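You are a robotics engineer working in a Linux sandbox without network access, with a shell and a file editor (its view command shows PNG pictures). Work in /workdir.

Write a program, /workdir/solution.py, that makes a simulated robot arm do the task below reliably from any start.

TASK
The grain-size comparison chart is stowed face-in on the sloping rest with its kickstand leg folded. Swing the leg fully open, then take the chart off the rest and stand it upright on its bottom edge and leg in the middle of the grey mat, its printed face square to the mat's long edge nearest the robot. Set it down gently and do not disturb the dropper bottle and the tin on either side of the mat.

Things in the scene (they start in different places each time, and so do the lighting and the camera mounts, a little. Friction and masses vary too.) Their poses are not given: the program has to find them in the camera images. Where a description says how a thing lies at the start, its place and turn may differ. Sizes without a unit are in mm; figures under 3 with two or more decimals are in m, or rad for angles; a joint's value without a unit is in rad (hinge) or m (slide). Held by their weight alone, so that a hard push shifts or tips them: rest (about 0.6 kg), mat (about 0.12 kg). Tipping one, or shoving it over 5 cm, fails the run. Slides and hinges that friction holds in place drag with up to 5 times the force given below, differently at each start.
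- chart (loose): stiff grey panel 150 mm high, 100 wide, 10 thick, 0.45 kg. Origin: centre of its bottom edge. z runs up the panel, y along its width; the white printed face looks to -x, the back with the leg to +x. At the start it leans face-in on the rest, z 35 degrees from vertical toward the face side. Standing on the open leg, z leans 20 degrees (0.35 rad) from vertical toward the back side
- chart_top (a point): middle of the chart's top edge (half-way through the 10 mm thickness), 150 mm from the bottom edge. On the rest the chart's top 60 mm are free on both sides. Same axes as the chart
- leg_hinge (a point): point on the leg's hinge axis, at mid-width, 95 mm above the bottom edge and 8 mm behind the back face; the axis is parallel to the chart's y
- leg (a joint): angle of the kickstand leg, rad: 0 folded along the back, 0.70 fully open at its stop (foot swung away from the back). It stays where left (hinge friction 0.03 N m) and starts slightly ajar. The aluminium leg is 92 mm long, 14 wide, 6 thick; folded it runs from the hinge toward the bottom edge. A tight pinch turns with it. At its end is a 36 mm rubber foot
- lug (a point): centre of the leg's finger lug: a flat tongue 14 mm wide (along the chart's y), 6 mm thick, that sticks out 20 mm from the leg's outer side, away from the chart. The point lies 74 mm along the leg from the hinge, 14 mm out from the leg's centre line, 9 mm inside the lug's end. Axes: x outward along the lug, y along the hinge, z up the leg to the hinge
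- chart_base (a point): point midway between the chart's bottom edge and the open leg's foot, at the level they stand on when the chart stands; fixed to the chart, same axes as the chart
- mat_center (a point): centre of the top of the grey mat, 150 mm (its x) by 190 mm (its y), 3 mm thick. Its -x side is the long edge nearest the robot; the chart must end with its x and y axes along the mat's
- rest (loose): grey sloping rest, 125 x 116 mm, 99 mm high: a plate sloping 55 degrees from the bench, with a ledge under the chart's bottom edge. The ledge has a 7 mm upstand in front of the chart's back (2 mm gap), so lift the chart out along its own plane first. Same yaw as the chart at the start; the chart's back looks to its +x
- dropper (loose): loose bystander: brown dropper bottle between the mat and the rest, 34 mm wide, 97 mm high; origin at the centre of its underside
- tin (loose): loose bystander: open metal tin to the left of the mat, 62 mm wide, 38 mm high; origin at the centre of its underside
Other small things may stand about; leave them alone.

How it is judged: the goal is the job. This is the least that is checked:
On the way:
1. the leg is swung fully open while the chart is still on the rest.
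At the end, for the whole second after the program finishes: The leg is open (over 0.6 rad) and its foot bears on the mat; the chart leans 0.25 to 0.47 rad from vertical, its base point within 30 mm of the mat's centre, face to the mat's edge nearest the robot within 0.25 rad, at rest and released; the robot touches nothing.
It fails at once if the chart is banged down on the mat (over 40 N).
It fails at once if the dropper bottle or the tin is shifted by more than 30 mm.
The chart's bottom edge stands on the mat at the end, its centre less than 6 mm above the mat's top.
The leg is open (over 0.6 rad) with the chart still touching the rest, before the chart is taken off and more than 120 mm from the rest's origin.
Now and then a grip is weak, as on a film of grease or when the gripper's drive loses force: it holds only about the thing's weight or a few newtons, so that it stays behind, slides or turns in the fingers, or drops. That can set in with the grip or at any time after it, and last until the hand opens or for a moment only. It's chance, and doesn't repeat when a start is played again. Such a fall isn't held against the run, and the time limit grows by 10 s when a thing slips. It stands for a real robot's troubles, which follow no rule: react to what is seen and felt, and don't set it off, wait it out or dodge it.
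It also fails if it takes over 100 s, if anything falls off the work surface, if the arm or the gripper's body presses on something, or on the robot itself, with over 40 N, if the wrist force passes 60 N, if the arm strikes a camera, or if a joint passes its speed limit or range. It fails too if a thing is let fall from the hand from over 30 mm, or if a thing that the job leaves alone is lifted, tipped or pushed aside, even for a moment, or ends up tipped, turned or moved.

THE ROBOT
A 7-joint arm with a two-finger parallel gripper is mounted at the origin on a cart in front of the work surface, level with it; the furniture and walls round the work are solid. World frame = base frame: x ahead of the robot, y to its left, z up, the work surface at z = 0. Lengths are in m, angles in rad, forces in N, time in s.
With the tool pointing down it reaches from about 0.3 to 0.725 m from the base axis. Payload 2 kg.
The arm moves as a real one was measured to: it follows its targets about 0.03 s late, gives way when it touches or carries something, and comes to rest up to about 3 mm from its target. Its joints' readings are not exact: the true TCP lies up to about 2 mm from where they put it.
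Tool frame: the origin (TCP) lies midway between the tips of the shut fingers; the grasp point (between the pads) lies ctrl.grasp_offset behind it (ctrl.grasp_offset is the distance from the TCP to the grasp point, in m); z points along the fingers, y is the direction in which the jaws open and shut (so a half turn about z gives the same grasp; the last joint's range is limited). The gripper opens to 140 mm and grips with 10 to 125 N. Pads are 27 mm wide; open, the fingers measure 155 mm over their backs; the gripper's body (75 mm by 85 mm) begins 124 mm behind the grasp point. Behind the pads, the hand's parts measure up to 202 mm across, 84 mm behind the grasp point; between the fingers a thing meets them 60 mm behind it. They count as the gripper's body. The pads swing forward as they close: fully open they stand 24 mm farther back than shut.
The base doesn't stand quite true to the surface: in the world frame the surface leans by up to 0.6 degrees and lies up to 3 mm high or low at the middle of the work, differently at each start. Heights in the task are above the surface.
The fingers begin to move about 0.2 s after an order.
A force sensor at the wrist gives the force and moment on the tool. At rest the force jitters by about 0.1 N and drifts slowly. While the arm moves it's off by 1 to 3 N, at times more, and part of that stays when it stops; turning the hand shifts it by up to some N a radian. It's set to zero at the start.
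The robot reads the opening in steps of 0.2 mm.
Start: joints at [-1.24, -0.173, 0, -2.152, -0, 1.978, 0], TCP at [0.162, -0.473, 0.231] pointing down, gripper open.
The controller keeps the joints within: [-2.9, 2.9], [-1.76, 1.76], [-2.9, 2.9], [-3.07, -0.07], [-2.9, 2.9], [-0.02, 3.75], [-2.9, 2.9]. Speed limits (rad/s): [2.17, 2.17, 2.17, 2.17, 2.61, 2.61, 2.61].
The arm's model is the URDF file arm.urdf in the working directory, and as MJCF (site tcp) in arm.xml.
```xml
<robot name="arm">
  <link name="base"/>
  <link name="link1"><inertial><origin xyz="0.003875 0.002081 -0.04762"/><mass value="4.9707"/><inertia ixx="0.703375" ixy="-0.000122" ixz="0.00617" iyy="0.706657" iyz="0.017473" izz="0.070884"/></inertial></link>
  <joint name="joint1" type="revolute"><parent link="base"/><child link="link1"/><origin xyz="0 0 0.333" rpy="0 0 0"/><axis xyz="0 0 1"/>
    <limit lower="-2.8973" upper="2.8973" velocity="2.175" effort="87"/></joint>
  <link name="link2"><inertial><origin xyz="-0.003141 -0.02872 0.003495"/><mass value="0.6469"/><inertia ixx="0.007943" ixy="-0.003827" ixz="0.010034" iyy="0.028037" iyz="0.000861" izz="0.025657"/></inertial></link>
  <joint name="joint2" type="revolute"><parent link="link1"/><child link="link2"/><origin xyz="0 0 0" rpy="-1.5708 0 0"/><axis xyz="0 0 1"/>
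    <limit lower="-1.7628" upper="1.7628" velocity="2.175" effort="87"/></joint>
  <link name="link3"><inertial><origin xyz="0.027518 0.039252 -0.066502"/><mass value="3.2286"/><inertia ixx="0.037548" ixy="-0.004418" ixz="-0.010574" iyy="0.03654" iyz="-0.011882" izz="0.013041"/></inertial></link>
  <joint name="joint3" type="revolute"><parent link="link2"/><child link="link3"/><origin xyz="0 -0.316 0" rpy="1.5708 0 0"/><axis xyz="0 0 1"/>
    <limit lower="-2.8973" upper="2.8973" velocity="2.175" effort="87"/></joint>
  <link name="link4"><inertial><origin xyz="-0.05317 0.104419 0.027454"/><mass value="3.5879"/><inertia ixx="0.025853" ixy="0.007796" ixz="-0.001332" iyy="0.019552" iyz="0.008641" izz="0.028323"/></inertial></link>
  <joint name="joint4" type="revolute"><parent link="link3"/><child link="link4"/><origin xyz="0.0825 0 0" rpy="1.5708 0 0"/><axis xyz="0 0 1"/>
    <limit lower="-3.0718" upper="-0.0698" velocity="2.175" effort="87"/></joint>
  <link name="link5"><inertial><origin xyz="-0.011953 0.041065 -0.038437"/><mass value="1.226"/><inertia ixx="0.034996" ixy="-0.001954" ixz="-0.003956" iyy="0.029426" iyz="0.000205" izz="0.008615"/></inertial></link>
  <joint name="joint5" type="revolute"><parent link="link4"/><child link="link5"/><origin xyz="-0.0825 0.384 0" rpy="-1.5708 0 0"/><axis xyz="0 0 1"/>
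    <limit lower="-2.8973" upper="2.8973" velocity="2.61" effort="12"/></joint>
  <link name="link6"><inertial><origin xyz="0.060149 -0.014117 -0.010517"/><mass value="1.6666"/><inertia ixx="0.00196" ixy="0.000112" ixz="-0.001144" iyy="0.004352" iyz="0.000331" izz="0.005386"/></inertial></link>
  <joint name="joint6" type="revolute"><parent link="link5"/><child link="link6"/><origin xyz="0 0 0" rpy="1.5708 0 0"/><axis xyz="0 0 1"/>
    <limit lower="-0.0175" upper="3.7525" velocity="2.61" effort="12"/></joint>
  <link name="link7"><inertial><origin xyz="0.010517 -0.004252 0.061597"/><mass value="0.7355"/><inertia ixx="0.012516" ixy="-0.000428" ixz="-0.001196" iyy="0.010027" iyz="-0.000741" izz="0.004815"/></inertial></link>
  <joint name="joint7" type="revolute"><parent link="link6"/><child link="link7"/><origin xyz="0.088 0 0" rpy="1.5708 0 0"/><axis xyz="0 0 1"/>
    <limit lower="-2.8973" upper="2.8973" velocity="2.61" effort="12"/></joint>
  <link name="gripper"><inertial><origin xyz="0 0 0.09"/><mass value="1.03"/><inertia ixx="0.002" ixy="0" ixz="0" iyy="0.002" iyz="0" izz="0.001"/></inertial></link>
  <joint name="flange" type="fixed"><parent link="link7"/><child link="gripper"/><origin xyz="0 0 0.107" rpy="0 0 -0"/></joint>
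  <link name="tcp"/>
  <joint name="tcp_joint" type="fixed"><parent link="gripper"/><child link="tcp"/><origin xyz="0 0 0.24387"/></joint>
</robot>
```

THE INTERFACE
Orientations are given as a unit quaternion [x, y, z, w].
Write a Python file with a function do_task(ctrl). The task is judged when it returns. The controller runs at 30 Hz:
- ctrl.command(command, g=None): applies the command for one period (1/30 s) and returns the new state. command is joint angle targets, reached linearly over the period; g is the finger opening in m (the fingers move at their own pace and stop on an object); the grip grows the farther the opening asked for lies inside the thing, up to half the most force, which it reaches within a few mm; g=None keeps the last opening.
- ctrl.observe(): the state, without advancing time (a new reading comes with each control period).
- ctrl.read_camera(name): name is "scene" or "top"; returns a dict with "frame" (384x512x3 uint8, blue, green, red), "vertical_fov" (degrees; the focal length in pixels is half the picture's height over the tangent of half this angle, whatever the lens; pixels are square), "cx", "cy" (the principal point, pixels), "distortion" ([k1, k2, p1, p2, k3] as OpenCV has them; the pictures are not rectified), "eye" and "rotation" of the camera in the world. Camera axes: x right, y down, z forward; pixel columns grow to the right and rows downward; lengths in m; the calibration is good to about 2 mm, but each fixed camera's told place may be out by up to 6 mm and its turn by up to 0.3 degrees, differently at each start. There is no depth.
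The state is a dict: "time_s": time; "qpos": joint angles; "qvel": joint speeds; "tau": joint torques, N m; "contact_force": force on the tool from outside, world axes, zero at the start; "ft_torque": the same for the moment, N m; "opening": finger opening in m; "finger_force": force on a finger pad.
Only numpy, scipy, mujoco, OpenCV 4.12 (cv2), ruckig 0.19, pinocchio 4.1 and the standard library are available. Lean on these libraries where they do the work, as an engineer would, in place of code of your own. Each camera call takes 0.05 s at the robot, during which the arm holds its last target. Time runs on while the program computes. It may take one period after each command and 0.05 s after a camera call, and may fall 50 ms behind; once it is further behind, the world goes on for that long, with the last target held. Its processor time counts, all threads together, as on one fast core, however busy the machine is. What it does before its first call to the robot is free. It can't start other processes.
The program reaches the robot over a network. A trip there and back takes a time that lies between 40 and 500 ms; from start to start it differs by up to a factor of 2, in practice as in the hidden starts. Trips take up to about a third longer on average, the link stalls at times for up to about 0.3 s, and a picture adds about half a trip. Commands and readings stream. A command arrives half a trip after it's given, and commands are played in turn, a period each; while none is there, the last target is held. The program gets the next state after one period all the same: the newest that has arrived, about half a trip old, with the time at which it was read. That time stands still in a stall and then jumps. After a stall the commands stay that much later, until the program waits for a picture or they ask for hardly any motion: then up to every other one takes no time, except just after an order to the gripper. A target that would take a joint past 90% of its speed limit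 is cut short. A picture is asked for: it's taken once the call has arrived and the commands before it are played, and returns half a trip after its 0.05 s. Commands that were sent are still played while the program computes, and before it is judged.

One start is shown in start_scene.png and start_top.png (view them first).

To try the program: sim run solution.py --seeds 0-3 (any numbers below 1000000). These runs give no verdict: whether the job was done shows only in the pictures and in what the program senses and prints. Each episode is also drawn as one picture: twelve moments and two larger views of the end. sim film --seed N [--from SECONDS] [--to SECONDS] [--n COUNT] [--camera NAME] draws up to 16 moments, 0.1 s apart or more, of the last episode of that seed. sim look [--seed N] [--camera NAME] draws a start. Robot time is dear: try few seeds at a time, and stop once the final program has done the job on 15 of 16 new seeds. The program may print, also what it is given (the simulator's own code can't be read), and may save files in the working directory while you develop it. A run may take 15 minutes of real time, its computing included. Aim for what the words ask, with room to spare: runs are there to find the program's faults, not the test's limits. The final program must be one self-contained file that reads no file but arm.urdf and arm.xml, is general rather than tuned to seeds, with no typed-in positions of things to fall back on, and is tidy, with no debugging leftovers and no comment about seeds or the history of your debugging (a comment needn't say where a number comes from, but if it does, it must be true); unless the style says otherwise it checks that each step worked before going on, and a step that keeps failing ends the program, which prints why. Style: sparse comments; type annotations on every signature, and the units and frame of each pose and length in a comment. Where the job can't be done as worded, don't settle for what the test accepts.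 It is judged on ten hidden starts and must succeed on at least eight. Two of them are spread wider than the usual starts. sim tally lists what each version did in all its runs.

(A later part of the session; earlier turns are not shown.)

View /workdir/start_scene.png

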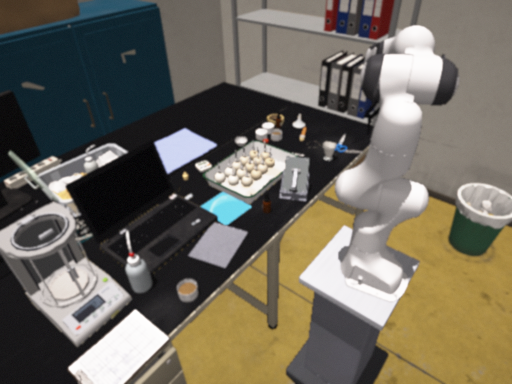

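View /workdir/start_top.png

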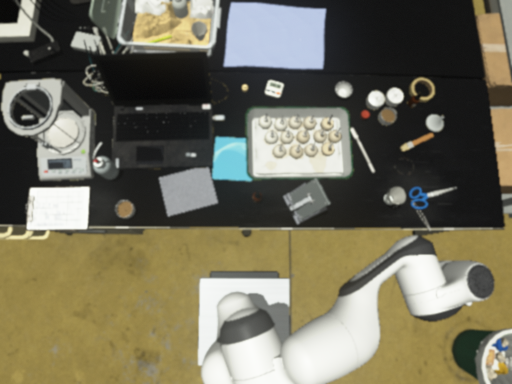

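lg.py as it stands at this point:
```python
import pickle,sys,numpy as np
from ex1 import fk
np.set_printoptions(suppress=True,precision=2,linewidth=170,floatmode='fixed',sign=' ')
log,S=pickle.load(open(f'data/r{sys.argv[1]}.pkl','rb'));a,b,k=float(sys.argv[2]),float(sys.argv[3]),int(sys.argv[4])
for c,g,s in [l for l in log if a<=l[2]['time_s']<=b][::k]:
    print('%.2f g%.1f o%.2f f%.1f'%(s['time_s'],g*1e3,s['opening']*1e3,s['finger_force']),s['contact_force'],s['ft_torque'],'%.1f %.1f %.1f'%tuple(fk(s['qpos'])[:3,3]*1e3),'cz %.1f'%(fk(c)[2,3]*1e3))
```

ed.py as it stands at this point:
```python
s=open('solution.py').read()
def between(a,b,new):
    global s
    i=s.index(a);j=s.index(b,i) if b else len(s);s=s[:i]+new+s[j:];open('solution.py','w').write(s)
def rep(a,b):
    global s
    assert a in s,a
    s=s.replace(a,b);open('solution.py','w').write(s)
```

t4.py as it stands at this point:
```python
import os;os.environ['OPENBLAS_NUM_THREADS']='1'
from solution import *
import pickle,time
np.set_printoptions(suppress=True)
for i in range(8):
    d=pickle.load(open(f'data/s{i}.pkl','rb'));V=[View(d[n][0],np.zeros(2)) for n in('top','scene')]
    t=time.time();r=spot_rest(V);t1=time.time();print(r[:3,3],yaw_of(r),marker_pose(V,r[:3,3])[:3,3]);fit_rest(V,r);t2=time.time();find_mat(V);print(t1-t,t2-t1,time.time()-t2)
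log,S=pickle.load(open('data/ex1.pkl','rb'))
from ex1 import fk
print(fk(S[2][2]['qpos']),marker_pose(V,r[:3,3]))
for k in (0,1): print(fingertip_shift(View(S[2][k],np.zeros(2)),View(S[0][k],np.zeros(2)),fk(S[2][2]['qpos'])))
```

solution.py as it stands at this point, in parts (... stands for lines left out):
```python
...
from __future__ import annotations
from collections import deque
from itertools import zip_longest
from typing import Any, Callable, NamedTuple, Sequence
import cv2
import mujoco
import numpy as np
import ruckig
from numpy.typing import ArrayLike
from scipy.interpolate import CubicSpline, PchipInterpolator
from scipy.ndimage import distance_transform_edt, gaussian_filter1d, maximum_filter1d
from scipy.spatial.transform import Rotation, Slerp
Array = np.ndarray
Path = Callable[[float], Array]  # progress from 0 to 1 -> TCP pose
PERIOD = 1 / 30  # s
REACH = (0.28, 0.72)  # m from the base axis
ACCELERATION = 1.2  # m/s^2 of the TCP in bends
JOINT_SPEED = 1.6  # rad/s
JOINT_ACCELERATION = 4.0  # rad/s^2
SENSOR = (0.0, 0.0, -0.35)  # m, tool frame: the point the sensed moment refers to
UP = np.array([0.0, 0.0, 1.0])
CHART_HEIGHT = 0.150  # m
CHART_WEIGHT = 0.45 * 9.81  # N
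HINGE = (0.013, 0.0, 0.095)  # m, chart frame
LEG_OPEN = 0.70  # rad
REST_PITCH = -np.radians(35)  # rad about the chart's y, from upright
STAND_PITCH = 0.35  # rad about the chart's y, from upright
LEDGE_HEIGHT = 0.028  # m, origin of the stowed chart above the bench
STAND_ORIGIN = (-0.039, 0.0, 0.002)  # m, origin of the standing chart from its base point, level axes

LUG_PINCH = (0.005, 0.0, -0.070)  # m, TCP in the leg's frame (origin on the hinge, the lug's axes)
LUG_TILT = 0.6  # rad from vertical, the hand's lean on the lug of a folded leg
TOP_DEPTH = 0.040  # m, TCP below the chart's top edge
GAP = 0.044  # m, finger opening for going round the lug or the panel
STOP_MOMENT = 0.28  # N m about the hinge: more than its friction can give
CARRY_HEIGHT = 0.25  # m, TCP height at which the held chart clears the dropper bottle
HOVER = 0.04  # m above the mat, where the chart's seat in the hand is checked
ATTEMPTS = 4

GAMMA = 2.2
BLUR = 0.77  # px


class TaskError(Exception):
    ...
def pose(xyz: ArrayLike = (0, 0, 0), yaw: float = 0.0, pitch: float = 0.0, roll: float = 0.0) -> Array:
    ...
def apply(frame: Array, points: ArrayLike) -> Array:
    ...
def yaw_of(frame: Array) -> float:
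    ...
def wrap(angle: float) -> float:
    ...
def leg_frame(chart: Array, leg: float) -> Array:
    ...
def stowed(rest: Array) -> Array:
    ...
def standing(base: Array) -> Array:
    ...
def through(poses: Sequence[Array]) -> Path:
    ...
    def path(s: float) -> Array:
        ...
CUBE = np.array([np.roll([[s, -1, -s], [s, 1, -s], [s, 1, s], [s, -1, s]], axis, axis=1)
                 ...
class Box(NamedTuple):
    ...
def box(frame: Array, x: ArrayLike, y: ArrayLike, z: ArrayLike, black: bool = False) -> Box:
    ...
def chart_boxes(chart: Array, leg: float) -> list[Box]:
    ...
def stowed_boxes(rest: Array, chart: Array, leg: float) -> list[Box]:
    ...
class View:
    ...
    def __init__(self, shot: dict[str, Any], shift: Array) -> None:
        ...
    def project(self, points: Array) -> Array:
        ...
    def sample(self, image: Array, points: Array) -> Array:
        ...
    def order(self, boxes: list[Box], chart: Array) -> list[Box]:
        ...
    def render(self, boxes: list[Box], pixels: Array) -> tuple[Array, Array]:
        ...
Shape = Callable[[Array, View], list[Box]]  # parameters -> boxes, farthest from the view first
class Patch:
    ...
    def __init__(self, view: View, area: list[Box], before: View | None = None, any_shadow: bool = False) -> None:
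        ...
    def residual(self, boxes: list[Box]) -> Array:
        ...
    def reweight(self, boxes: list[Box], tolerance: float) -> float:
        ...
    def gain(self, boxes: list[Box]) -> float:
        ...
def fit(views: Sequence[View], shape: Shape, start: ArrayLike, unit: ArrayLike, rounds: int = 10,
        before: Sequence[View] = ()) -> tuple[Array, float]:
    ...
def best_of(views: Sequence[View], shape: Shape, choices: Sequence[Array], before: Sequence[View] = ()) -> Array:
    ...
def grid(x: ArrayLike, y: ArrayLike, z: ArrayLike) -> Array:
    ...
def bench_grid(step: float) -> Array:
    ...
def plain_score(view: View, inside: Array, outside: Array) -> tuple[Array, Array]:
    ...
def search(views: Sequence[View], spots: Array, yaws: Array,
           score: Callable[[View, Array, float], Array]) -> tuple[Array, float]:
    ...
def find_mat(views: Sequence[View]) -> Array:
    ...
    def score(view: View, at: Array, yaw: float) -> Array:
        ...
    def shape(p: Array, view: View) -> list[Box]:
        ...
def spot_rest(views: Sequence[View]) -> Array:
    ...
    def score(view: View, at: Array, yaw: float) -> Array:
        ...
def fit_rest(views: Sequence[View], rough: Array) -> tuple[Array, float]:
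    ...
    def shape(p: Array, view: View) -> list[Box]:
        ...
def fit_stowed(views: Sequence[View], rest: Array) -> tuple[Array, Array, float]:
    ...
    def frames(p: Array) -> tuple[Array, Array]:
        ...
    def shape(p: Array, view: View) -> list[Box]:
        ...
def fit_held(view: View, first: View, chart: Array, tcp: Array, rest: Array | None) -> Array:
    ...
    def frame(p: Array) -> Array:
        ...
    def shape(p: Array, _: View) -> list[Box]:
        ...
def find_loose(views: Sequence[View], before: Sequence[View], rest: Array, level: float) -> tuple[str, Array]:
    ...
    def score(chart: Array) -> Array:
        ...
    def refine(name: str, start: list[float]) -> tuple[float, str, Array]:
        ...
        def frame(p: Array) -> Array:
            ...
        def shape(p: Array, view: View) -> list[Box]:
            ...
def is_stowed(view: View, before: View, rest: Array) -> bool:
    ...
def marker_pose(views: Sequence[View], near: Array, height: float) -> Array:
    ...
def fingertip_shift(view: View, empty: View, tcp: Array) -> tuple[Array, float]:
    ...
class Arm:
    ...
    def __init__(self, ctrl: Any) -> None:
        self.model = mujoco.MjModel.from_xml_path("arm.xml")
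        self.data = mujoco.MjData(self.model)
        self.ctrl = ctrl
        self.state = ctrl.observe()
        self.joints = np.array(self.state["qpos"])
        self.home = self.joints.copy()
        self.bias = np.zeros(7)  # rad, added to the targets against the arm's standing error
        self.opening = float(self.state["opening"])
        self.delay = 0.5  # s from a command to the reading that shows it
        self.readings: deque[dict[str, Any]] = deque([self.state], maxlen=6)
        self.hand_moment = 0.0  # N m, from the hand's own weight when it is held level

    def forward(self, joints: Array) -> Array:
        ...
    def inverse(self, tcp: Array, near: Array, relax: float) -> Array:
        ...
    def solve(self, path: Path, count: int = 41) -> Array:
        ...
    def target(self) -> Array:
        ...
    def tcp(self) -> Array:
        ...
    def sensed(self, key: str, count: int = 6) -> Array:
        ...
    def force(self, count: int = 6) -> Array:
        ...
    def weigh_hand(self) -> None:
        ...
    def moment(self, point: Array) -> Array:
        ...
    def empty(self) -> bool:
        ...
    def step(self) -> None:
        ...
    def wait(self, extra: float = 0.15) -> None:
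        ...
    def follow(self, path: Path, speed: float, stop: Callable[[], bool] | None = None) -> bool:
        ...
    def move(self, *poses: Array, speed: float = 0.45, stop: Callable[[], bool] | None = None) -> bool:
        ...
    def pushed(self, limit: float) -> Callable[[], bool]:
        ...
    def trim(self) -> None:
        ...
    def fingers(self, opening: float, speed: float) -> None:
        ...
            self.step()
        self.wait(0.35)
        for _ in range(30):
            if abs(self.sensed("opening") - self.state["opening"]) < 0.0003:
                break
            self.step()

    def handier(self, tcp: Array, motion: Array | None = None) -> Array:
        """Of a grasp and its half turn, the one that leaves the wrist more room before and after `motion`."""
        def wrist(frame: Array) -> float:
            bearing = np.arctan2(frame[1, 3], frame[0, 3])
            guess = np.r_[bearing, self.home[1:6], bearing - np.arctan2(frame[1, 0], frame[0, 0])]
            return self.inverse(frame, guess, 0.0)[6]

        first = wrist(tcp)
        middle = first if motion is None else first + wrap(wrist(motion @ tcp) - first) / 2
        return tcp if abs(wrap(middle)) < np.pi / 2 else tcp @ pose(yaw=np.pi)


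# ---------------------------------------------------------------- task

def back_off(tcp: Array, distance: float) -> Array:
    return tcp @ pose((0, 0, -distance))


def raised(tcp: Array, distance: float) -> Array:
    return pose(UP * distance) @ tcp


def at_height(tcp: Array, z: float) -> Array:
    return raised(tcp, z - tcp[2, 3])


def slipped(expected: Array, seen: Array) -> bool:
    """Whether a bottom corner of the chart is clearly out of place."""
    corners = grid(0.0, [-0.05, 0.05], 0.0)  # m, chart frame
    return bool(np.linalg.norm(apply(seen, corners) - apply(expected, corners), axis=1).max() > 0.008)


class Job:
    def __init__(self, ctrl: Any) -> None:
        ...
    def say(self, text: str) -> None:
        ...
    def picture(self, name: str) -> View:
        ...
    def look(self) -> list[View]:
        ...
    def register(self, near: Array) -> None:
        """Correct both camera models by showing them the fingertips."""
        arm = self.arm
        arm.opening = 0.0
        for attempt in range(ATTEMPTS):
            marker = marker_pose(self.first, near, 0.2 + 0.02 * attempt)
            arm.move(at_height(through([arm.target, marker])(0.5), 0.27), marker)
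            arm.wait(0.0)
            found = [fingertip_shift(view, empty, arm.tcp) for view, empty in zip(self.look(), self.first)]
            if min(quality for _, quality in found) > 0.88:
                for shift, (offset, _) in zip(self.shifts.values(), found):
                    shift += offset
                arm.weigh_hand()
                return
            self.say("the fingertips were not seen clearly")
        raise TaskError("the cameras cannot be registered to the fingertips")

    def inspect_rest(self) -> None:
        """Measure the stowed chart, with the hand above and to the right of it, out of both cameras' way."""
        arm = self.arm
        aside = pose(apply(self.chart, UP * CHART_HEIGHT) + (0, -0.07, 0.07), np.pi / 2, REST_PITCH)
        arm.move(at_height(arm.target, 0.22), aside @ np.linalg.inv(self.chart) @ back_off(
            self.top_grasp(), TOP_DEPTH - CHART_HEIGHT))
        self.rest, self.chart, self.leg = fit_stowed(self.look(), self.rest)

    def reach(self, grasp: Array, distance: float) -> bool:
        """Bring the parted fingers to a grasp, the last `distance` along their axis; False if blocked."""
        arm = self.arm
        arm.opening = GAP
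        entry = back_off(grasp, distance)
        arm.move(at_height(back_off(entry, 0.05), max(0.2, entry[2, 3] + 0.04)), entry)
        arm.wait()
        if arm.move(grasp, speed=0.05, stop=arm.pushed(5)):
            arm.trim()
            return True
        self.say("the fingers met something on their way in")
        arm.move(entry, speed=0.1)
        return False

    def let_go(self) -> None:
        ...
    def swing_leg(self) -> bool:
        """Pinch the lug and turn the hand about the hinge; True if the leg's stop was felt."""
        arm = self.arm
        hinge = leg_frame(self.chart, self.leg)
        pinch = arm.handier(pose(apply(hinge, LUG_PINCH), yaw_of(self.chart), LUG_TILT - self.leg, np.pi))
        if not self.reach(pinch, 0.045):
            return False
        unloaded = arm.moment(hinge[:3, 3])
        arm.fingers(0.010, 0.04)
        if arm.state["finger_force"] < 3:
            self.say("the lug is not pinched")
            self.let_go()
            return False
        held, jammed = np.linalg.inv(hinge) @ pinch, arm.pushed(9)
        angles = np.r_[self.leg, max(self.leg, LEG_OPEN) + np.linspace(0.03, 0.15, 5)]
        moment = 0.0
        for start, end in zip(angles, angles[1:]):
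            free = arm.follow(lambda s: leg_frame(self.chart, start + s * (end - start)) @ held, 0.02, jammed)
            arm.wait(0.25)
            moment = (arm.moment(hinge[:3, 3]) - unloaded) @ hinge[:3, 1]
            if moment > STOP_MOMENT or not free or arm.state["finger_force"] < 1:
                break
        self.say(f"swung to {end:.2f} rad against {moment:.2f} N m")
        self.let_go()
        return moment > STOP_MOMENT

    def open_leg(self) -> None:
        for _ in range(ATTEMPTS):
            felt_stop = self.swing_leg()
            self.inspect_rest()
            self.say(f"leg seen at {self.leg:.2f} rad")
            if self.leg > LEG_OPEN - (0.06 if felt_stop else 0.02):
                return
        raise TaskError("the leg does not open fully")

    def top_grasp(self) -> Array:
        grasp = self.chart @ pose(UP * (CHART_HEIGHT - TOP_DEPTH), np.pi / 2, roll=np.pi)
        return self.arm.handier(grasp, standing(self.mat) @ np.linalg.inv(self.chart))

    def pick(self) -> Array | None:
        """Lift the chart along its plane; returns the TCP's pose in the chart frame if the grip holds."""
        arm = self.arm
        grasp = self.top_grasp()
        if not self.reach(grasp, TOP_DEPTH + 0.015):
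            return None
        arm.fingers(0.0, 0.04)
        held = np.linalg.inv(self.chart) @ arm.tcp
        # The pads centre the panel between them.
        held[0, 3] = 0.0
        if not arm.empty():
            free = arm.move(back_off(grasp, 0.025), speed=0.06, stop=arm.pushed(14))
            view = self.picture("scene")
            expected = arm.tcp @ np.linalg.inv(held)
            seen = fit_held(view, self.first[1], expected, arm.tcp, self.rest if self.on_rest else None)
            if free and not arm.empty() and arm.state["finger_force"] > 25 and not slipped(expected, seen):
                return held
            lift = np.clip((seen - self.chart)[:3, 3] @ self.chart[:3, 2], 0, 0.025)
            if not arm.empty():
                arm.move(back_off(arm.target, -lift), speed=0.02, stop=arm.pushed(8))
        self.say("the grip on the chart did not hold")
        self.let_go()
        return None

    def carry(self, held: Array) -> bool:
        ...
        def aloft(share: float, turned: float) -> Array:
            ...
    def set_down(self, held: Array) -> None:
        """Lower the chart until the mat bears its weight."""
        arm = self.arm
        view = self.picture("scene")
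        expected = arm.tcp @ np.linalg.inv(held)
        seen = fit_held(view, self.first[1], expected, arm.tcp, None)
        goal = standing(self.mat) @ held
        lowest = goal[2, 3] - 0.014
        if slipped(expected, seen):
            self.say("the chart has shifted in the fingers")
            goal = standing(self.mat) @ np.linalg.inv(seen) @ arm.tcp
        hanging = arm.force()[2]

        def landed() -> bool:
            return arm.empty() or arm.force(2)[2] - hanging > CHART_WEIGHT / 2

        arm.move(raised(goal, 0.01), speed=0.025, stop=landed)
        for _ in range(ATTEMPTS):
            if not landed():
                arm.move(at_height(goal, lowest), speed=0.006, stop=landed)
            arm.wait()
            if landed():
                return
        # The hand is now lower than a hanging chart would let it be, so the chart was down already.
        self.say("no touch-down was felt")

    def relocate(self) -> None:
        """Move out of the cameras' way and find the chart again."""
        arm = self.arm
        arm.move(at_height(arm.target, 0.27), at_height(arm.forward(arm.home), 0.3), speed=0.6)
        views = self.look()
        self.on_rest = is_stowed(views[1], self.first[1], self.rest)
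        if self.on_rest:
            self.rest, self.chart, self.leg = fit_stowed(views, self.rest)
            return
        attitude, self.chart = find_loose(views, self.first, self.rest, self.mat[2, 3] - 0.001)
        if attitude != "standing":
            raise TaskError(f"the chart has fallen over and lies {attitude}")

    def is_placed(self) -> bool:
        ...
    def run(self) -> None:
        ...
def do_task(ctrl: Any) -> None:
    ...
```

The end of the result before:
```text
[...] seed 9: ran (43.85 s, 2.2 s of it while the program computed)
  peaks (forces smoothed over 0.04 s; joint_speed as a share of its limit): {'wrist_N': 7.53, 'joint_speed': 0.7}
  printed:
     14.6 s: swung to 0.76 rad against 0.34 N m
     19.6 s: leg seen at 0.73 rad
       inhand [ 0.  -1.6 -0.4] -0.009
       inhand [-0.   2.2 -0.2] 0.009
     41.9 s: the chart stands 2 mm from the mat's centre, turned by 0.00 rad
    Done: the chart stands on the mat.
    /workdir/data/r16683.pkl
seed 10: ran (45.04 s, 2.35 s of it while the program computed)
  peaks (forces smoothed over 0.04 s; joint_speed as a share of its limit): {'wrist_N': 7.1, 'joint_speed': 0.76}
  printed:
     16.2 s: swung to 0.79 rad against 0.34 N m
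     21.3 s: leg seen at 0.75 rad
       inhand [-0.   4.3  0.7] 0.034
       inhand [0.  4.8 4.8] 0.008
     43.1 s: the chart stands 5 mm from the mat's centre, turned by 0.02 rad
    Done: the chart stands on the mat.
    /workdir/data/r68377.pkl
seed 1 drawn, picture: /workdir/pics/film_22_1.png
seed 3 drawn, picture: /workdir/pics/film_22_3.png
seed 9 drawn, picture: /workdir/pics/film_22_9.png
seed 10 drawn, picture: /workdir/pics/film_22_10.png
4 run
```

```bash
cd /workdir; python3 - <<'E'
import pickle,numpy as np
from solution import *
np.set_printoptions(suppress=True,precision=2)
for r in ('94746','68377'):
    log,S=pickle.load(open(f'data/r{r}.pkl','rb'))
    for c,g,s in log[::45]: print(round(s['time_s'],1),c)
    print(log[-1][0])
E
python3 lg.py 53672 11.5 18 5
```

```text
0.4 [-1.24 -0.17  0.   -2.15 -0.    1.98 -0.  ]
3.0 [-0.72  0.08  0.1  -1.97  0.53  1.66 -0.66]
6.6 [-0.64 -0.01  0.08 -2.12  0.55  1.85 -0.6 ]
8.1 [-0.86 -0.45  0.43 -2.83 -0.18  2.74  0.82]
9.6 [-0.94 -0.32  0.46 -2.82 -0.37  2.86  0.97]
11.1 [-1.03 -0.23  0.5  -2.8  -0.54  2.91  1.1 ]
12.6 [-1.03 -0.23  0.5  -2.8  -0.54  2.91  1.1 ]
14.1 [-0.75 -0.12  0.19 -2.48  0.01  2.39  0.53]
15.5 [-0.76 -0.01  0.14 -2.29  0.08  2.15  0.44]
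17.1 [-0.76  0.02  0.13 -2.24  0.09  2.09  0.42]
18.6 [-0.76  0.04  0.13 -2.2   0.1   2.05  0.41]
20.0 [-0.76  0.04  0.13 -2.2   0.1   2.05  0.41]
21.6 [-0.71 -0.01  0.06 -1.96  0.1   1.74  0.48]
23.1 [-0.99  1.01  0.05 -0.48  0.35  1.    2.3 ]
[-0.99  1.02  0.06 -0.46  0.35  0.99  2.31]
0.3 [-1.24 -0.17  0.   -2.15 -0.    1.98 -0.  ]
2.6 [-0.72  0.08  0.1  -1.97  0.53  1.66 -0.66]
5.9 [-0.52  0.1   0.17 -1.91  0.22  1.68 -0.95]
7.4 [-0.16 -0.3   0.19 -2.74 -0.77  2.4  -1.16]
8.9 [-0.19 -0.18  0.13 -2.73 -0.93  2.48 -1.06]
10.4 [-0.2  -0.17  0.13 -2.73 -0.94  2.49 -1.05]
11.9 [-0.17 -0.22  0.04 -2.73 -0.73  2.53 -1.3 ]
13.4 [-0.08 -0.23 -0.24 -2.58 -0.07  2.36 -2.02]
14.8 [-0.09 -0.18 -0.31 -2.48  0.1   2.22 -2.21]
16.4 [-0.09 -0.16 -0.32 -2.46  0.13  2.19 -2.25]
17.9 [-0.11 -0.17 -0.3  -2.44  0.13  2.17 -2.25]
19.4 [-0.34 -0.13 -0.17 -2.11  0.16  1.78 -2.02]
21.8 [-0.7   0.42 -0.17 -1.47  0.4   1.37 -1.  ]
23.3 [-0.69  0.37 -0.08 -1.68  0.36  1.53 -1.05]
24.8 [-0.68  0.34 -0.05 -1.84  0.37  1.66 -1.06]
26.3 [-0.68  0.34 -0.05 -1.84  0.37  1.66 -1.06]
28.5 [-0.65  0.2  -0.03 -1.89  0.3   1.7  -0.95]
30.0 [-0.04  0.01  0.22 -1.87 -0.09  1.54  1.32]
31.4 [ 0.31  0.25  0.08 -1.81  0.1   1.73  1.89]
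33.5 [ 0.33  0.28  0.06 -1.84  0.1   1.79  1.88]
35.0 [ 0.34  0.29  0.06 -1.85  0.11  1.81  1.88]
36.5 [ 0.34  0.3   0.06 -1.86  0.11  1.82  1.88]
38.0 [ 0.34  0.3   0.06 -1.86  0.11  1.82  1.88]
39.5 [ 0.35  0.3   0.03 -1.67  0.11  1.63  1.88]
41.0 [-0.1  -0.54 -0.22 -2.28 -0.16  1.59  1.12]
[-0.82 -0.22 -0.38 -2.   -0.07  1.79  0.07]
11.53 g10.0 o11.03 f30.1 [-0.79  0.49 -1.28] [ 0.98  0.14  0.01] 415.6 -285.4 68.9 cz 75.6
11.69 g10.0 o11.03 f30.1 [-0.10  0.60 -1.71] [ 0.80  0.05  0.02] 415.4 -283.6 71.5 cz 78.5
11.86 g10.0 o11.03 f30.1 [ 0.26  0.47 -2.36] [ 0.76 -0.03  0.03] 415.3 -281.8 74.3 cz 81.3
12.01 g10.0 o11.03 f30.1 [ 0.66  0.35 -2.36] [ 0.71 -0.15  0.08] 415.0 -280.2 77.0 cz 84.3
12.17 g10.0 o11.03 f30.1 [ 0.86  0.30 -1.34] [ 0.62 -0.36  0.12] 414.8 -278.4 80.7 cz 87.3
12.32 g10.0 o11.03 f30.1 [ 1.25  0.40 -1.22] [ 0.45 -0.45  0.09] 414.7 -277.1 83.6 cz 90.4
12.49 g10.0 o11.03 f30.1 [ 1.61 -0.17 -1.43] [ 0.18 -0.44  0.07] 414.5 -276.0 86.3 cz 93.5
12.68 g10.0 o11.03 f30.1 [ 1.16 -0.01 -1.11] [-0.11 -0.46  0.07] 414.5 -274.7 90.1 cz 96.7
12.82 g10.0 o11.03 f30.1 [ 0.70 -0.66 -1.41] [-0.21 -0.51  0.05] 414.4 -274.1 92.5 cz 99.8
12.99 g10.0 o11.03 f30.1 [ 1.51 -0.31 -1.15] [-0.36 -0.58  0.03] 414.4 -273.2 95.7 cz 102.7
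13.18 g10.0 o11.03 f30.1 [ 1.64 -0.57 -1.40] [-0.50 -0.64  0.01] 414.3 -272.5 99.1 cz 102.9
13.32 g10.0 o11.03 f30.1 [ 0.93 -0.68 -0.47] [-0.41 -0.62 -0.02] 414.3 -272.2 101.7 cz 102.9
13.49 g10.0 o11.03 f30.2 [ 0.58 -0.76 -0.80] [-0.65 -0.37 -0.00] 414.4 -272.1 102.3 cz 102.9
13.68 g10.0 o11.03 f30.2 [ 0.52 -0.89 -1.11] [-0.68 -0.34  0.03] 414.3 -272.1 102.3 cz 102.9
13.86 g10.0 o11.03 f30.1 [ 0.50 -0.99 -1.01] [-0.67 -0.34  0.01] 414.4 -272.1 102.3 cz 104.4
13.98 g10.0 o11.03 f30.1 [ 0.25 -0.75 -1.03] [-0.68 -0.33  0.01] 414.4 -272.1 102.3 cz 105.0
14.19 g10.0 o11.03 f30.1 [ 1.17 -0.57 -1.16] [-0.39 -0.61 -0.03] 414.2 -272.0 104.2 cz 105.0
14.36 g10.0 o11.03 f30.2 [ 0.05 -1.11 -0.62] [-0.85 -0.20  0.02] 414.3 -271.8 104.4 cz 105.0
14.52 g10.0 o11.03 f30.2 [-0.01 -1.30 -0.66] [-0.81 -0.22  0.03] 414.3 -271.9 104.4 cz 105.0
14.69 g10.0 o11.03 f30.2 [-0.02 -1.12 -0.69] [-0.82 -0.22  0.02] 414.3 -271.9 104.4 cz 106.9
14.79 g10.0 o11.03 f30.2 [-0.16 -0.80 -0.81] [-0.81 -0.22  0.02] 414.3 -271.9 104.4 cz 107.1
14.93 g10.0 o11.03 f30.1 [ 0.45 -1.37 -0.92] [-0.95 -0.60 -0.03] 414.1 -271.8 105.4 cz 107.1
15.19 g10.0 o11.03 f30.2 [ 0.18 -1.27 -0.79] [-0.86 -0.24  0.02] 414.2 -271.7 106.3 cz 107.1
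15.35 g10.0 o11.03 f30.2 [-0.10 -1.31 -0.83] [-0.91 -0.23  0.03] 414.2 -271.7 106.3 cz 107.6
15.51 g10.0 o11.03 f30.2 [ 0.03 -1.31 -0.80] [-0.90 -0.23  0.03] 414.2 -271.7 106.3 cz 109.1
15.69 g10.0 o11.03 f29.8 [ 1.82 -1.06 -4.42] [-1.28 -0.64 -0.07] 414.0 -271.7 107.1 cz 109.1
15.86 g10.0 o11.03 f30.1 [-0.04 -0.54 -3.13] [-0.93 -0.18  0.05] 413.3 -271.4 106.9 cz 109.1
16.00 g10.0 o11.03 f30.1 [ 0.23 -0.73 -2.76] [-0.94 -0.27  0.03] 413.3 -271.4 106.9 cz 109.1
16.16 g10.0 o11.03 f30.1 [ 0.03 -0.40 -3.01] [-0.93 -0.26  0.04] 413.3 -271.4 106.9 cz 109.3
16.33 g10.0 o11.03 f30.1 [ 0.08 -0.68 -2.73] [-0.94 -0.23  0.04] 413.3 -271.3 106.9 cz 111.2
16.52 g10.0 o11.03 f29.9 [ 0.33 -1.03 -5.42] [-1.49 -0.47 -0.01] 413.2 -271.2 107.0 cz 111.2
16.62 g10.0 o11.03 f29.9 [ 0.14  0.02 -4.68] [-1.02 -0.48  0.01] 412.7 -270.9 107.2 cz 111.2
16.86 g10.0 o11.03 f29.9 [-0.19 -0.72 -5.18] [-1.27 -0.38  0.02] 413.0 -271.5 108.0 cz 111.2
17.00 g11.6 o11.03 f29.9 [-0.09 -0.60 -4.96] [-1.27 -0.35  0.00] 413.0 -271.6 108.0 cz 111.2
17.20 g19.7 o11.03 f29.9 [ 0.07 -0.37 -5.06] [-1.28 -0.37  0.01] 413.0 -271.5 108.0 cz 111.2
17.36 g27.8 o11.03 f29.9 [-0.07 -0.62 -5.16] [-1.27 -0.38  0.03] 412.9 -271.5 108.0 cz 111.2
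17.52 g35.9 o15.97 f0.0 [-0.27  0.10 -1.33] [-0.60 -0.19 -0.03] 413.1 -271.6 108.3 cz 111.2
17.69 g44.0 o22.72 f0.0 [-0.11 -0.42  0.16] [-0.64 -0.14 -0.02] 413.5 -271.5 110.3 cz 111.2
17.86 g44.0 o30.82 f0.0 [-0.22 -0.17 -0.32] [-0.66 -0.13 -0.00] 413.4 -271.5 110.3 cz 111.2
```

```bash
cd /workdir; python3 - <<'E'
from ed import *
between('    def handier(','# ---------------------------------------------------------------- task','''    def posture(self, tcp: Array) -> Array:
        """The joint angles the arm would come to at a pose."""
        bearing = np.arctan2(tcp[1, 3], tcp[0, 3])
        joints = np.r_[bearing, self.home[1:6], bearing - np.arctan2(tcp[1, 0], tcp[0, 0])]
        for _ in range(4):
            joints = self.inverse(tcp, joints, 1.0)
        return joints

    def choose(self, options: Sequence[Sequence[Array]]) -> Array:
        """Pick a grasp: each option is one, followed by the poses it leads to; earlier ones are preferred."""
        low, high = self.model.jnt_range[:6].T
        best, most = None, -np.inf
        for option in options:
            try:
                joints = np.array([self.posture(tcp) for tcp in option])
            except TaskError:
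                continue
            room = min((joints[:, :6] - low).min(), (high - joints[:, :6]).min(),
                       (ELBOW_STRAIGHT - joints[:, 3].max()) / 3, 0.28)
            if room > most:
                wrist = np.unwrap(joints[:, 6])
                flip = abs(wrap((wrist.min() + wrist.max()) / 2)) > np.pi / 2
                best, most = option[0] @ pose(yaw=np.pi * flip), room
        if best is None:
            raise TaskError("no grasp is within the arm's reach")
        return best


''')
rep('SENSOR =','ELBOW_STRAIGHT = -0.47  # rad, joint 4 at full stretch\nSENSOR =')
between('LUG_PINCH =','TOP_DEPTH','''LUG_PINCH = (0.007, 0.0, -0.072)  # m, TCP in the leg's frame (origin on the hinge, the lug's axes)
LUG_TILTS = (0.55, 0.45, 0.35, 0.25)  # rad from vertical: the hand's leans on the lug of a folded leg
TOP_LEANS = (0.0, 0.2, -0.2, 0.35, -0.35, 0.5, -0.5, 0.65, -0.65, 0.8, -0.8)  # rad, in the chart's plane
''')
between('    def inspect_rest','    def reach(','''    def overview(self) -> list[View]:
        """Both pictures, taken with the arm out of the way."""
        arm = self.arm
        arm.move(at_height(arm.target, max(0.2, arm.target[2, 3])), at_height(arm.forward(arm.home), 0.28))
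        return self.look()

''')
rep('''        arm.move(at_height(arm.target, 0.27), at_height(arm.forward(arm.home), 0.3), speed=0.6)
        views = self.look()''','''        views = self.overview()''')
rep('''        """Move out of the cameras' way and find the chart again."""
        arm = self.arm
''','')
rep('            self.inspect_rest()\n','            self.rest, self.chart, self.leg = fit_stowed(self.overview(), self.rest)\n')
rep('arm.move(at_height(back_off(entry, 0.05), max(0.2, entry[2, 3] + 0.04)), entry)','arm.move(at_height(entry, CLEAR_HEIGHT), entry)')
rep('max(0.2, arm.target[2, 3])','max(CLEAR_HEIGHT, arm.target[2, 3])')
rep('CARRY_HEIGHT =','CLEAR_HEIGHT = 0.20  # m, TCP height at which the fingers clear the chart\nCARRY_HEIGHT =')
rep('''        pinch = arm.handier(pose(apply(hinge, LUG_PINCH), yaw_of(self.chart), LUG_TILT - self.leg, np.pi))
''','''        swing = leg_frame(self.chart, LEG_OPEN + 0.15) @ np.linalg.inv(hinge)
        pinches = [pose(apply(hinge, LUG_PINCH), yaw_of(hinge), tilt - self.leg, np.pi) for tilt in LUG_TILTS]
        pinch = arm.choose([(p, at_height(swing @ p, CLEAR_HEIGHT)) for p in pinches])
''')
between('        moment = 0.0\n','    def pick(','''        at_stop = False
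        for start, end in zip(angles, angles[1:]):
            free = arm.follow(lambda s: leg_frame(self.chart, start + s * (end - start)) @ held, 0.02, jammed)
            arm.wait(0.25)
            # Past the stop the hand either levers the chart against the upstand or starts to lift it.
            moment = (arm.moment(hinge[:3, 3]) - idle_moment) @ hinge[:3, 1]
            at_stop = moment > STOP_MOMENT or (idle_force - arm.force())[2] > STOP_PULL
            if at_stop or not free or arm.state["finger_force"] < 1:
                break
        self.let_go()
        return at_stop

    def open_leg(self) -> None:
        stops = 0
        for _ in range(ATTEMPTS):
            stops += self.swing_leg()
            self.rest, self.chart, self.leg = fit_stowed(self.overview(), self.rest)
            self.say(f"the leg is seen at {self.leg:.2f} rad; its stop was {'' if stops else 'not '}felt")
            if self.leg > LEG_OPEN - 0.035 * min(stops, 2):
                return
        raise TaskError("the leg does not open fully")

    def top_grasp(self) -> Array:
        offset = self.ctrl.grasp_offset
        pads = self.chart @ pose(UP * (CHART_HEIGHT - TOP_DEPTH + offset))
        grasps = [pads @ pose(roll=lean) @ pose(-UP * offset, np.pi / 2, roll=np.pi) for lean in TOP_LEANS]
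        to_mat = standing(self.mat) @ np.linalg.inv(self.chart)
        return self.arm.choose([(g, at_height(back_off(g, 0.06), CLEAR_HEIGHT), at_height(to_mat @ g, CARRY_HEIGHT))
                                for g in grasps])

''')
rep('unloaded = arm.moment(hinge[:3, 3])','idle_moment, idle_force = arm.moment(hinge[:3, 3]), arm.force()')
rep('STOP_MOMENT = 0.28  # N m about the hinge: more than its friction can give','STOP_MOMENT = 0.24  # N m about the hinge: more than its friction can give\nSTOP_PULL = 2.8  # N on the lug, likewise')
rep('def slipped(expected: Array, seen: Array) -> bool:\n    """Whether a bottom corner of the chart is clearly out of place."""','def slip(expected: Array, seen: Array) -> float:\n    """How far (m) the worse of the chart\'s bottom corners is out of place."""')
rep('return bool(np.linalg.norm(apply(seen, corners) - apply(expected, corners), axis=1).max() > 0.008)','return float(np.linalg.norm(apply(seen, corners) - apply(expected, corners), axis=1).max())')
rep('not slipped(expected, seen)','slip(expected, seen) < tolerance')
rep('if slipped(expected, seen)','if slip(expected, seen) > SLIP')
rep('def pick(self)','def pick(self, tolerance: float)')
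rep('''        for _ in range(ATTEMPTS):
            held = self.pick()''','''        for attempt in range(ATTEMPTS):
            held = self.pick(SLIP * (1 + 0.4 * attempt))''')
rep('ATTEMPTS = 4','SLIP = 0.010  # m, the least shift in the hand that one camera shows reliably\nATTEMPTS = 4')
E
sed -i 's/slipped/slip/g' wrap.py
cat > mc.py <<'E'
import os;os.environ['OPENBLAS_NUM_THREADS']='1'
from solution import *
import solution,sys,traceback
np.set_printoptions(suppress=True,precision=2,linewidth=200)
solution.print=lambda *a:None
solution.fit_held=lambda v,f,c,t,r:c
class Ctrl:
    grasp_offset=.0188
    def __init__(s): s.q=np.array([-1.24,-.173,0,-2.152,0,1.978,0]);s.t=0;s.g=.14;s.Q=[];s.G=[]
    def observe(s): return dict(time_s=s.t,qpos=s.q,qvel=np.zeros(7),contact_force=np.zeros(3),ft_torque=np.zeros(3),opening=max(s.g,.008),finger_force=60)
    def command(s,q,g): s.q=q;s.g=g;s.t+=1/30;s.Q.append(q);s.G.append(g);return s.observe()
rng=np.random.default_rng(int(sys.argv[1]));out=[]
for i in range(50):
    r=rng.uniform([.37,-.35,1.05],[.48,-.11,2.35]);m=rng.uniform([.40,.09,-.5],[.48,.34,.5])
    j=Job.__new__(Job);c=j.ctrl=Ctrl();a=j.arm=Arm(c);a.delay=.4;j.rest=pose((*r[:2],0),r[2]);j.chart=stowed(j.rest);j.on_rest=True;j.leg=rng.uniform(0,.25);j.mat=pose((*m[:2],.003),m[2]);j.picture=lambda n:None;j.look=lambda:None;j.first=[0,0]
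    try:
        mk=pose((.5,-.11,.2),np.pi/2,-.7)@pose(yaw=-np.pi/2,roll=np.pi);a.move(at_height(through([a.target,mk])(.5),.27),mk);n0=len(c.Q)
        j.swing_leg();n1=len(c.Q);j.overview();n2=len(c.Q);h=j.pick(.01);n3=len(c.Q);j.carry(h);n4=len(c.Q);j.set_down(h);j.let_go();n5=len(c.Q);j.overview()
    except TaskError as e: print(r,m,e,[f.name for f in traceback.extract_tb(e.__traceback__)][1:3]);continue
    Q=np.array(c.Q);T=[a.forward(q) for q in Q];inv=np.linalg.inv
    def dist(P,lo,hi): return np.linalg.norm(np.maximum(0,np.maximum(np.array(lo)-P,P-hi)),axis=-1).min()*1e3
    pts=np.r_[grid([-.005,.005],np.linspace(-.05,.05,5),np.linspace(-.01,.1,12))]
    d1=dist(np.array([apply(inv(j.chart)@t@inv(h),pts) for t in T[n3:n4] if t[2,3]>.16]),(-.06,-.058,0),(-.005,.058,.09))
    W=np.concatenate([apply(t@inv(h),pts) for t in T[n3:n4]]);mid=W[(W[:,1]>r[1]+.075)&(W[:,1]<m[1]-.085)];d2=mid[:,2].min()*1e3 if len(mid) else 200
    tips=grid([-.0135,.0135],[-.03,-.022,.022,.03],[0,-.03]);bx=((-.005,-.05,0),(.005,.05,.15))
    d3=dist(np.array([apply(inv(j.chart)@t,tips) for t in T[n1:n3]]),*bx);d4=dist(np.array([apply(inv(standing(j.mat))@t,tips) for t in T[n5:]]),*bx);d5=dist(np.array([apply(inv(j.chart)@t,tips) for t in T[:n1]]),*bx)
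    lo,hi=a.model.jnt_range.T
    out.append([c.t,(n4-n3)/30,abs(np.diff(Q,axis=0)).max()*30,abs(np.diff(Q,2,axis=0)).max()*900,min((Q-lo).min(),(hi-Q).min()),Q[:,3].min(),Q[:,3].max(),d1,d2,d3,d4,d5,np.arcsin(h[1,2])])
print('t carry vel acc margin q4lo q4hi plate dropper d3 d4 d5 lean');print(np.min(out,0),np.median(out,0),np.max(out,0),sep='\n')
E
for i in 1 2 3 4; do python3 mc.py $i > /tmp/mc$i 2>&1 & done; wait; cat /tmp/mc?
```

```text
[ 0.47 -0.34  1.74] [0.44 0.11 0.14] the arm cannot reach [ 0.21 -0.38  0.28] ['overview', 'move']
[ 0.44 -0.29  2.14] [0.44 0.22 0.25] the arm cannot reach [ 0.3  -0.11  0.27] ['overview', 'move']
[ 0.46 -0.33  2.12] [ 0.41  0.18 -0.18] the arm cannot reach [0.43 0.21 0.18] ['overview', 'move']
[ 0.43 -0.24  2.29] [0.48 0.29 0.17] the arm cannot reach [0.48 0.28 0.15] ['carry', 'move']
[ 0.45 -0.32  2.1 ] [0.47 0.13 0.13] the arm cannot reach [ 0.21 -0.38  0.28] ['overview', 'move']
t carry vel acc margin q4lo q4hi plate dropper d3 d4 d5 lean
[ 42.5    3.47   1.61   4.15   0.08  -2.88  -1.84   0.   108.21  13.71  12.2    6.72  -0.65]
[ 43.83   3.93   1.63   4.52   0.43  -2.64  -1.48   0.   127.16  17.    14.01  16.2    0.  ]
[ 45.57   4.77   1.65   6.54   0.72  -2.32  -1.08   2.16 135.28  17.    14.01  23.92   0.  ]
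[ 0.42 -0.2   2.31] [ 0.45  0.19 -0.31] the arm cannot reach [0.48 0.2  0.16] ['overview', 'move']
[ 0.38 -0.35  2.13] [ 0.41  0.2  -0.01] the arm cannot reach [ 0.42 -0.25  0.25] ['carry', 'move']
[ 0.38 -0.35  2.23] [ 0.45  0.14 -0.24] the arm cannot reach [0.47 0.17 0.16] ['overview', 'move']
[ 0.46 -0.32  2.31] [0.48 0.15 0.14] no grasp is within the arm's reach ['pick', 'top_grasp']
[ 0.45 -0.26  1.9 ] [ 0.42  0.1  -0.18] the arm cannot reach [ 0.22 -0.35  0.28] ['overview', 'move']
[ 0.46 -0.27  2.15] [ 0.4   0.22 -0.24] the arm cannot reach [0.43 0.25 0.16] ['overview', 'move']
t carry vel acc margin q4lo q4hi plate dropper d3 d4 d5 lean
[42.77  3.5   1.61  4.1   0.08 -2.96 -1.83  0.   98.81 13.74 12.2   9.72 -0.65]
[ 43.7    4.08   1.62   4.49   0.5   -2.58  -1.47   0.   122.51  17.    14.01  18.64   0.  ]
[ 46.17   4.97   1.66   7.7    0.76  -2.31  -1.07   2.43 135.27  17.    14.01  24.06   0.2 ]
[ 0.38 -0.29  2.09] [ 0.45  0.11 -0.07] the arm cannot reach [ 0.22 -0.35  0.28] ['overview', 'move']
[ 0.39 -0.3   2.17] [ 0.41  0.16 -0.01] the arm cannot reach [ 0.42 -0.23  0.25] ['carry', 'move']
[ 0.43 -0.31  2.05] [ 0.48  0.22 -0.49] the arm cannot reach [0.47 0.21 0.17] ['carry', 'move']
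[ 0.45 -0.35  2.1 ] [0.43 0.2  0.06] the arm cannot reach [ 0.21 -0.37  0.28] ['overview', 'move']
[ 0.46 -0.3   2.19] [0.44 0.29 0.3 ] the arm cannot reach [0.44 0.33 0.16] ['overview', 'move']
[ 0.4  -0.31  2.34] [0.4  0.26 0.38] the arm cannot reach [ 0.43 -0.2   0.25] ['carry', 'move']
[ 0.47 -0.34  2.27] [ 0.43  0.27 -0.5 ] no grasp is within the arm's reach ['pick', 'top_grasp']
t carry vel acc margin q4lo q4hi plate dropper d3 d4 d5 lean
[ 42.43   3.4    1.61   4.32   0.08  -2.93  -1.85   0.   103.01  13.74  12.2    7.02  -0.65]
[ 44.     4.1    1.62   4.75   0.4   -2.67  -1.47   0.   123.33  17.    14.01  17.23   0.  ]
[ 45.67   4.87   1.65  10.1    0.69  -2.35  -1.12   0.86 135.17  17.    14.01  23.73   0.  ]
[ 0.47 -0.23  2.32] [ 0.41  0.24 -0.12] the arm cannot reach [0.41 0.21 0.22] ['carry', 'move']
[ 0.48 -0.26  2.31] [0.47 0.13 0.11] the arm cannot reach [ 0.21 -0.38  0.28] ['overview', 'move']
[ 0.41 -0.27  2.31] [0.43 0.21 0.46] the arm cannot reach [ 0.45 -0.17  0.25] ['carry', 'move']
[ 0.4  -0.33  2.07] [0.45 0.15 0.01] the arm cannot reach [ 0.21 -0.37  0.28] ['overview', 'move']
[ 0.43 -0.26  2.01] [ 0.41  0.16 -0.21] the arm cannot reach [ 0.22 -0.34  0.28] ['overview', 'move']
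[ 0.46 -0.33  2.25] [0.46 0.17 0.15] no grasp is within the arm's reach ['pick', 'top_grasp']
[ 0.44 -0.35  1.93] [0.48 0.21 0.43] the arm cannot reach [ 0.32 -0.11  0.27] ['overview', 'move']
[ 0.48 -0.31  2.14] [ 0.42  0.19 -0.37] the arm cannot reach [0.43 0.14 0.25] ['carry', 'move']
[ 0.47 -0.16  2.34] [0.46 0.17 0.03] the arm cannot reach [ 0.21 -0.37  0.28] ['overview', 'move']
[ 0.47 -0.21  2.14] [0.43 0.28 0.26] the arm cannot reach [0.44 0.3  0.17] ['overview', 'move']
[ 0.48 -0.24  1.96] [ 0.48  0.15 -0.43] the arm cannot reach [0.5  0.16 0.16] ['overview', 'move']
t carry vel acc margin q4lo q4hi plate dropper d3 d4 d5 lean
[42.57  3.53  1.61  4.25  0.08 -2.94 -1.78  0.   97.5  13.69 12.2   9.69 -0.65]
[ 43.7    3.9    1.63   4.5    0.48  -2.6   -1.47   0.   123.96  17.    14.01  19.49   0.  ]
[ 46.13   4.97   1.66   9.04   0.74  -2.33  -1.08   1.99 135.1   17.    14.01  23.73   0.2 ]
```

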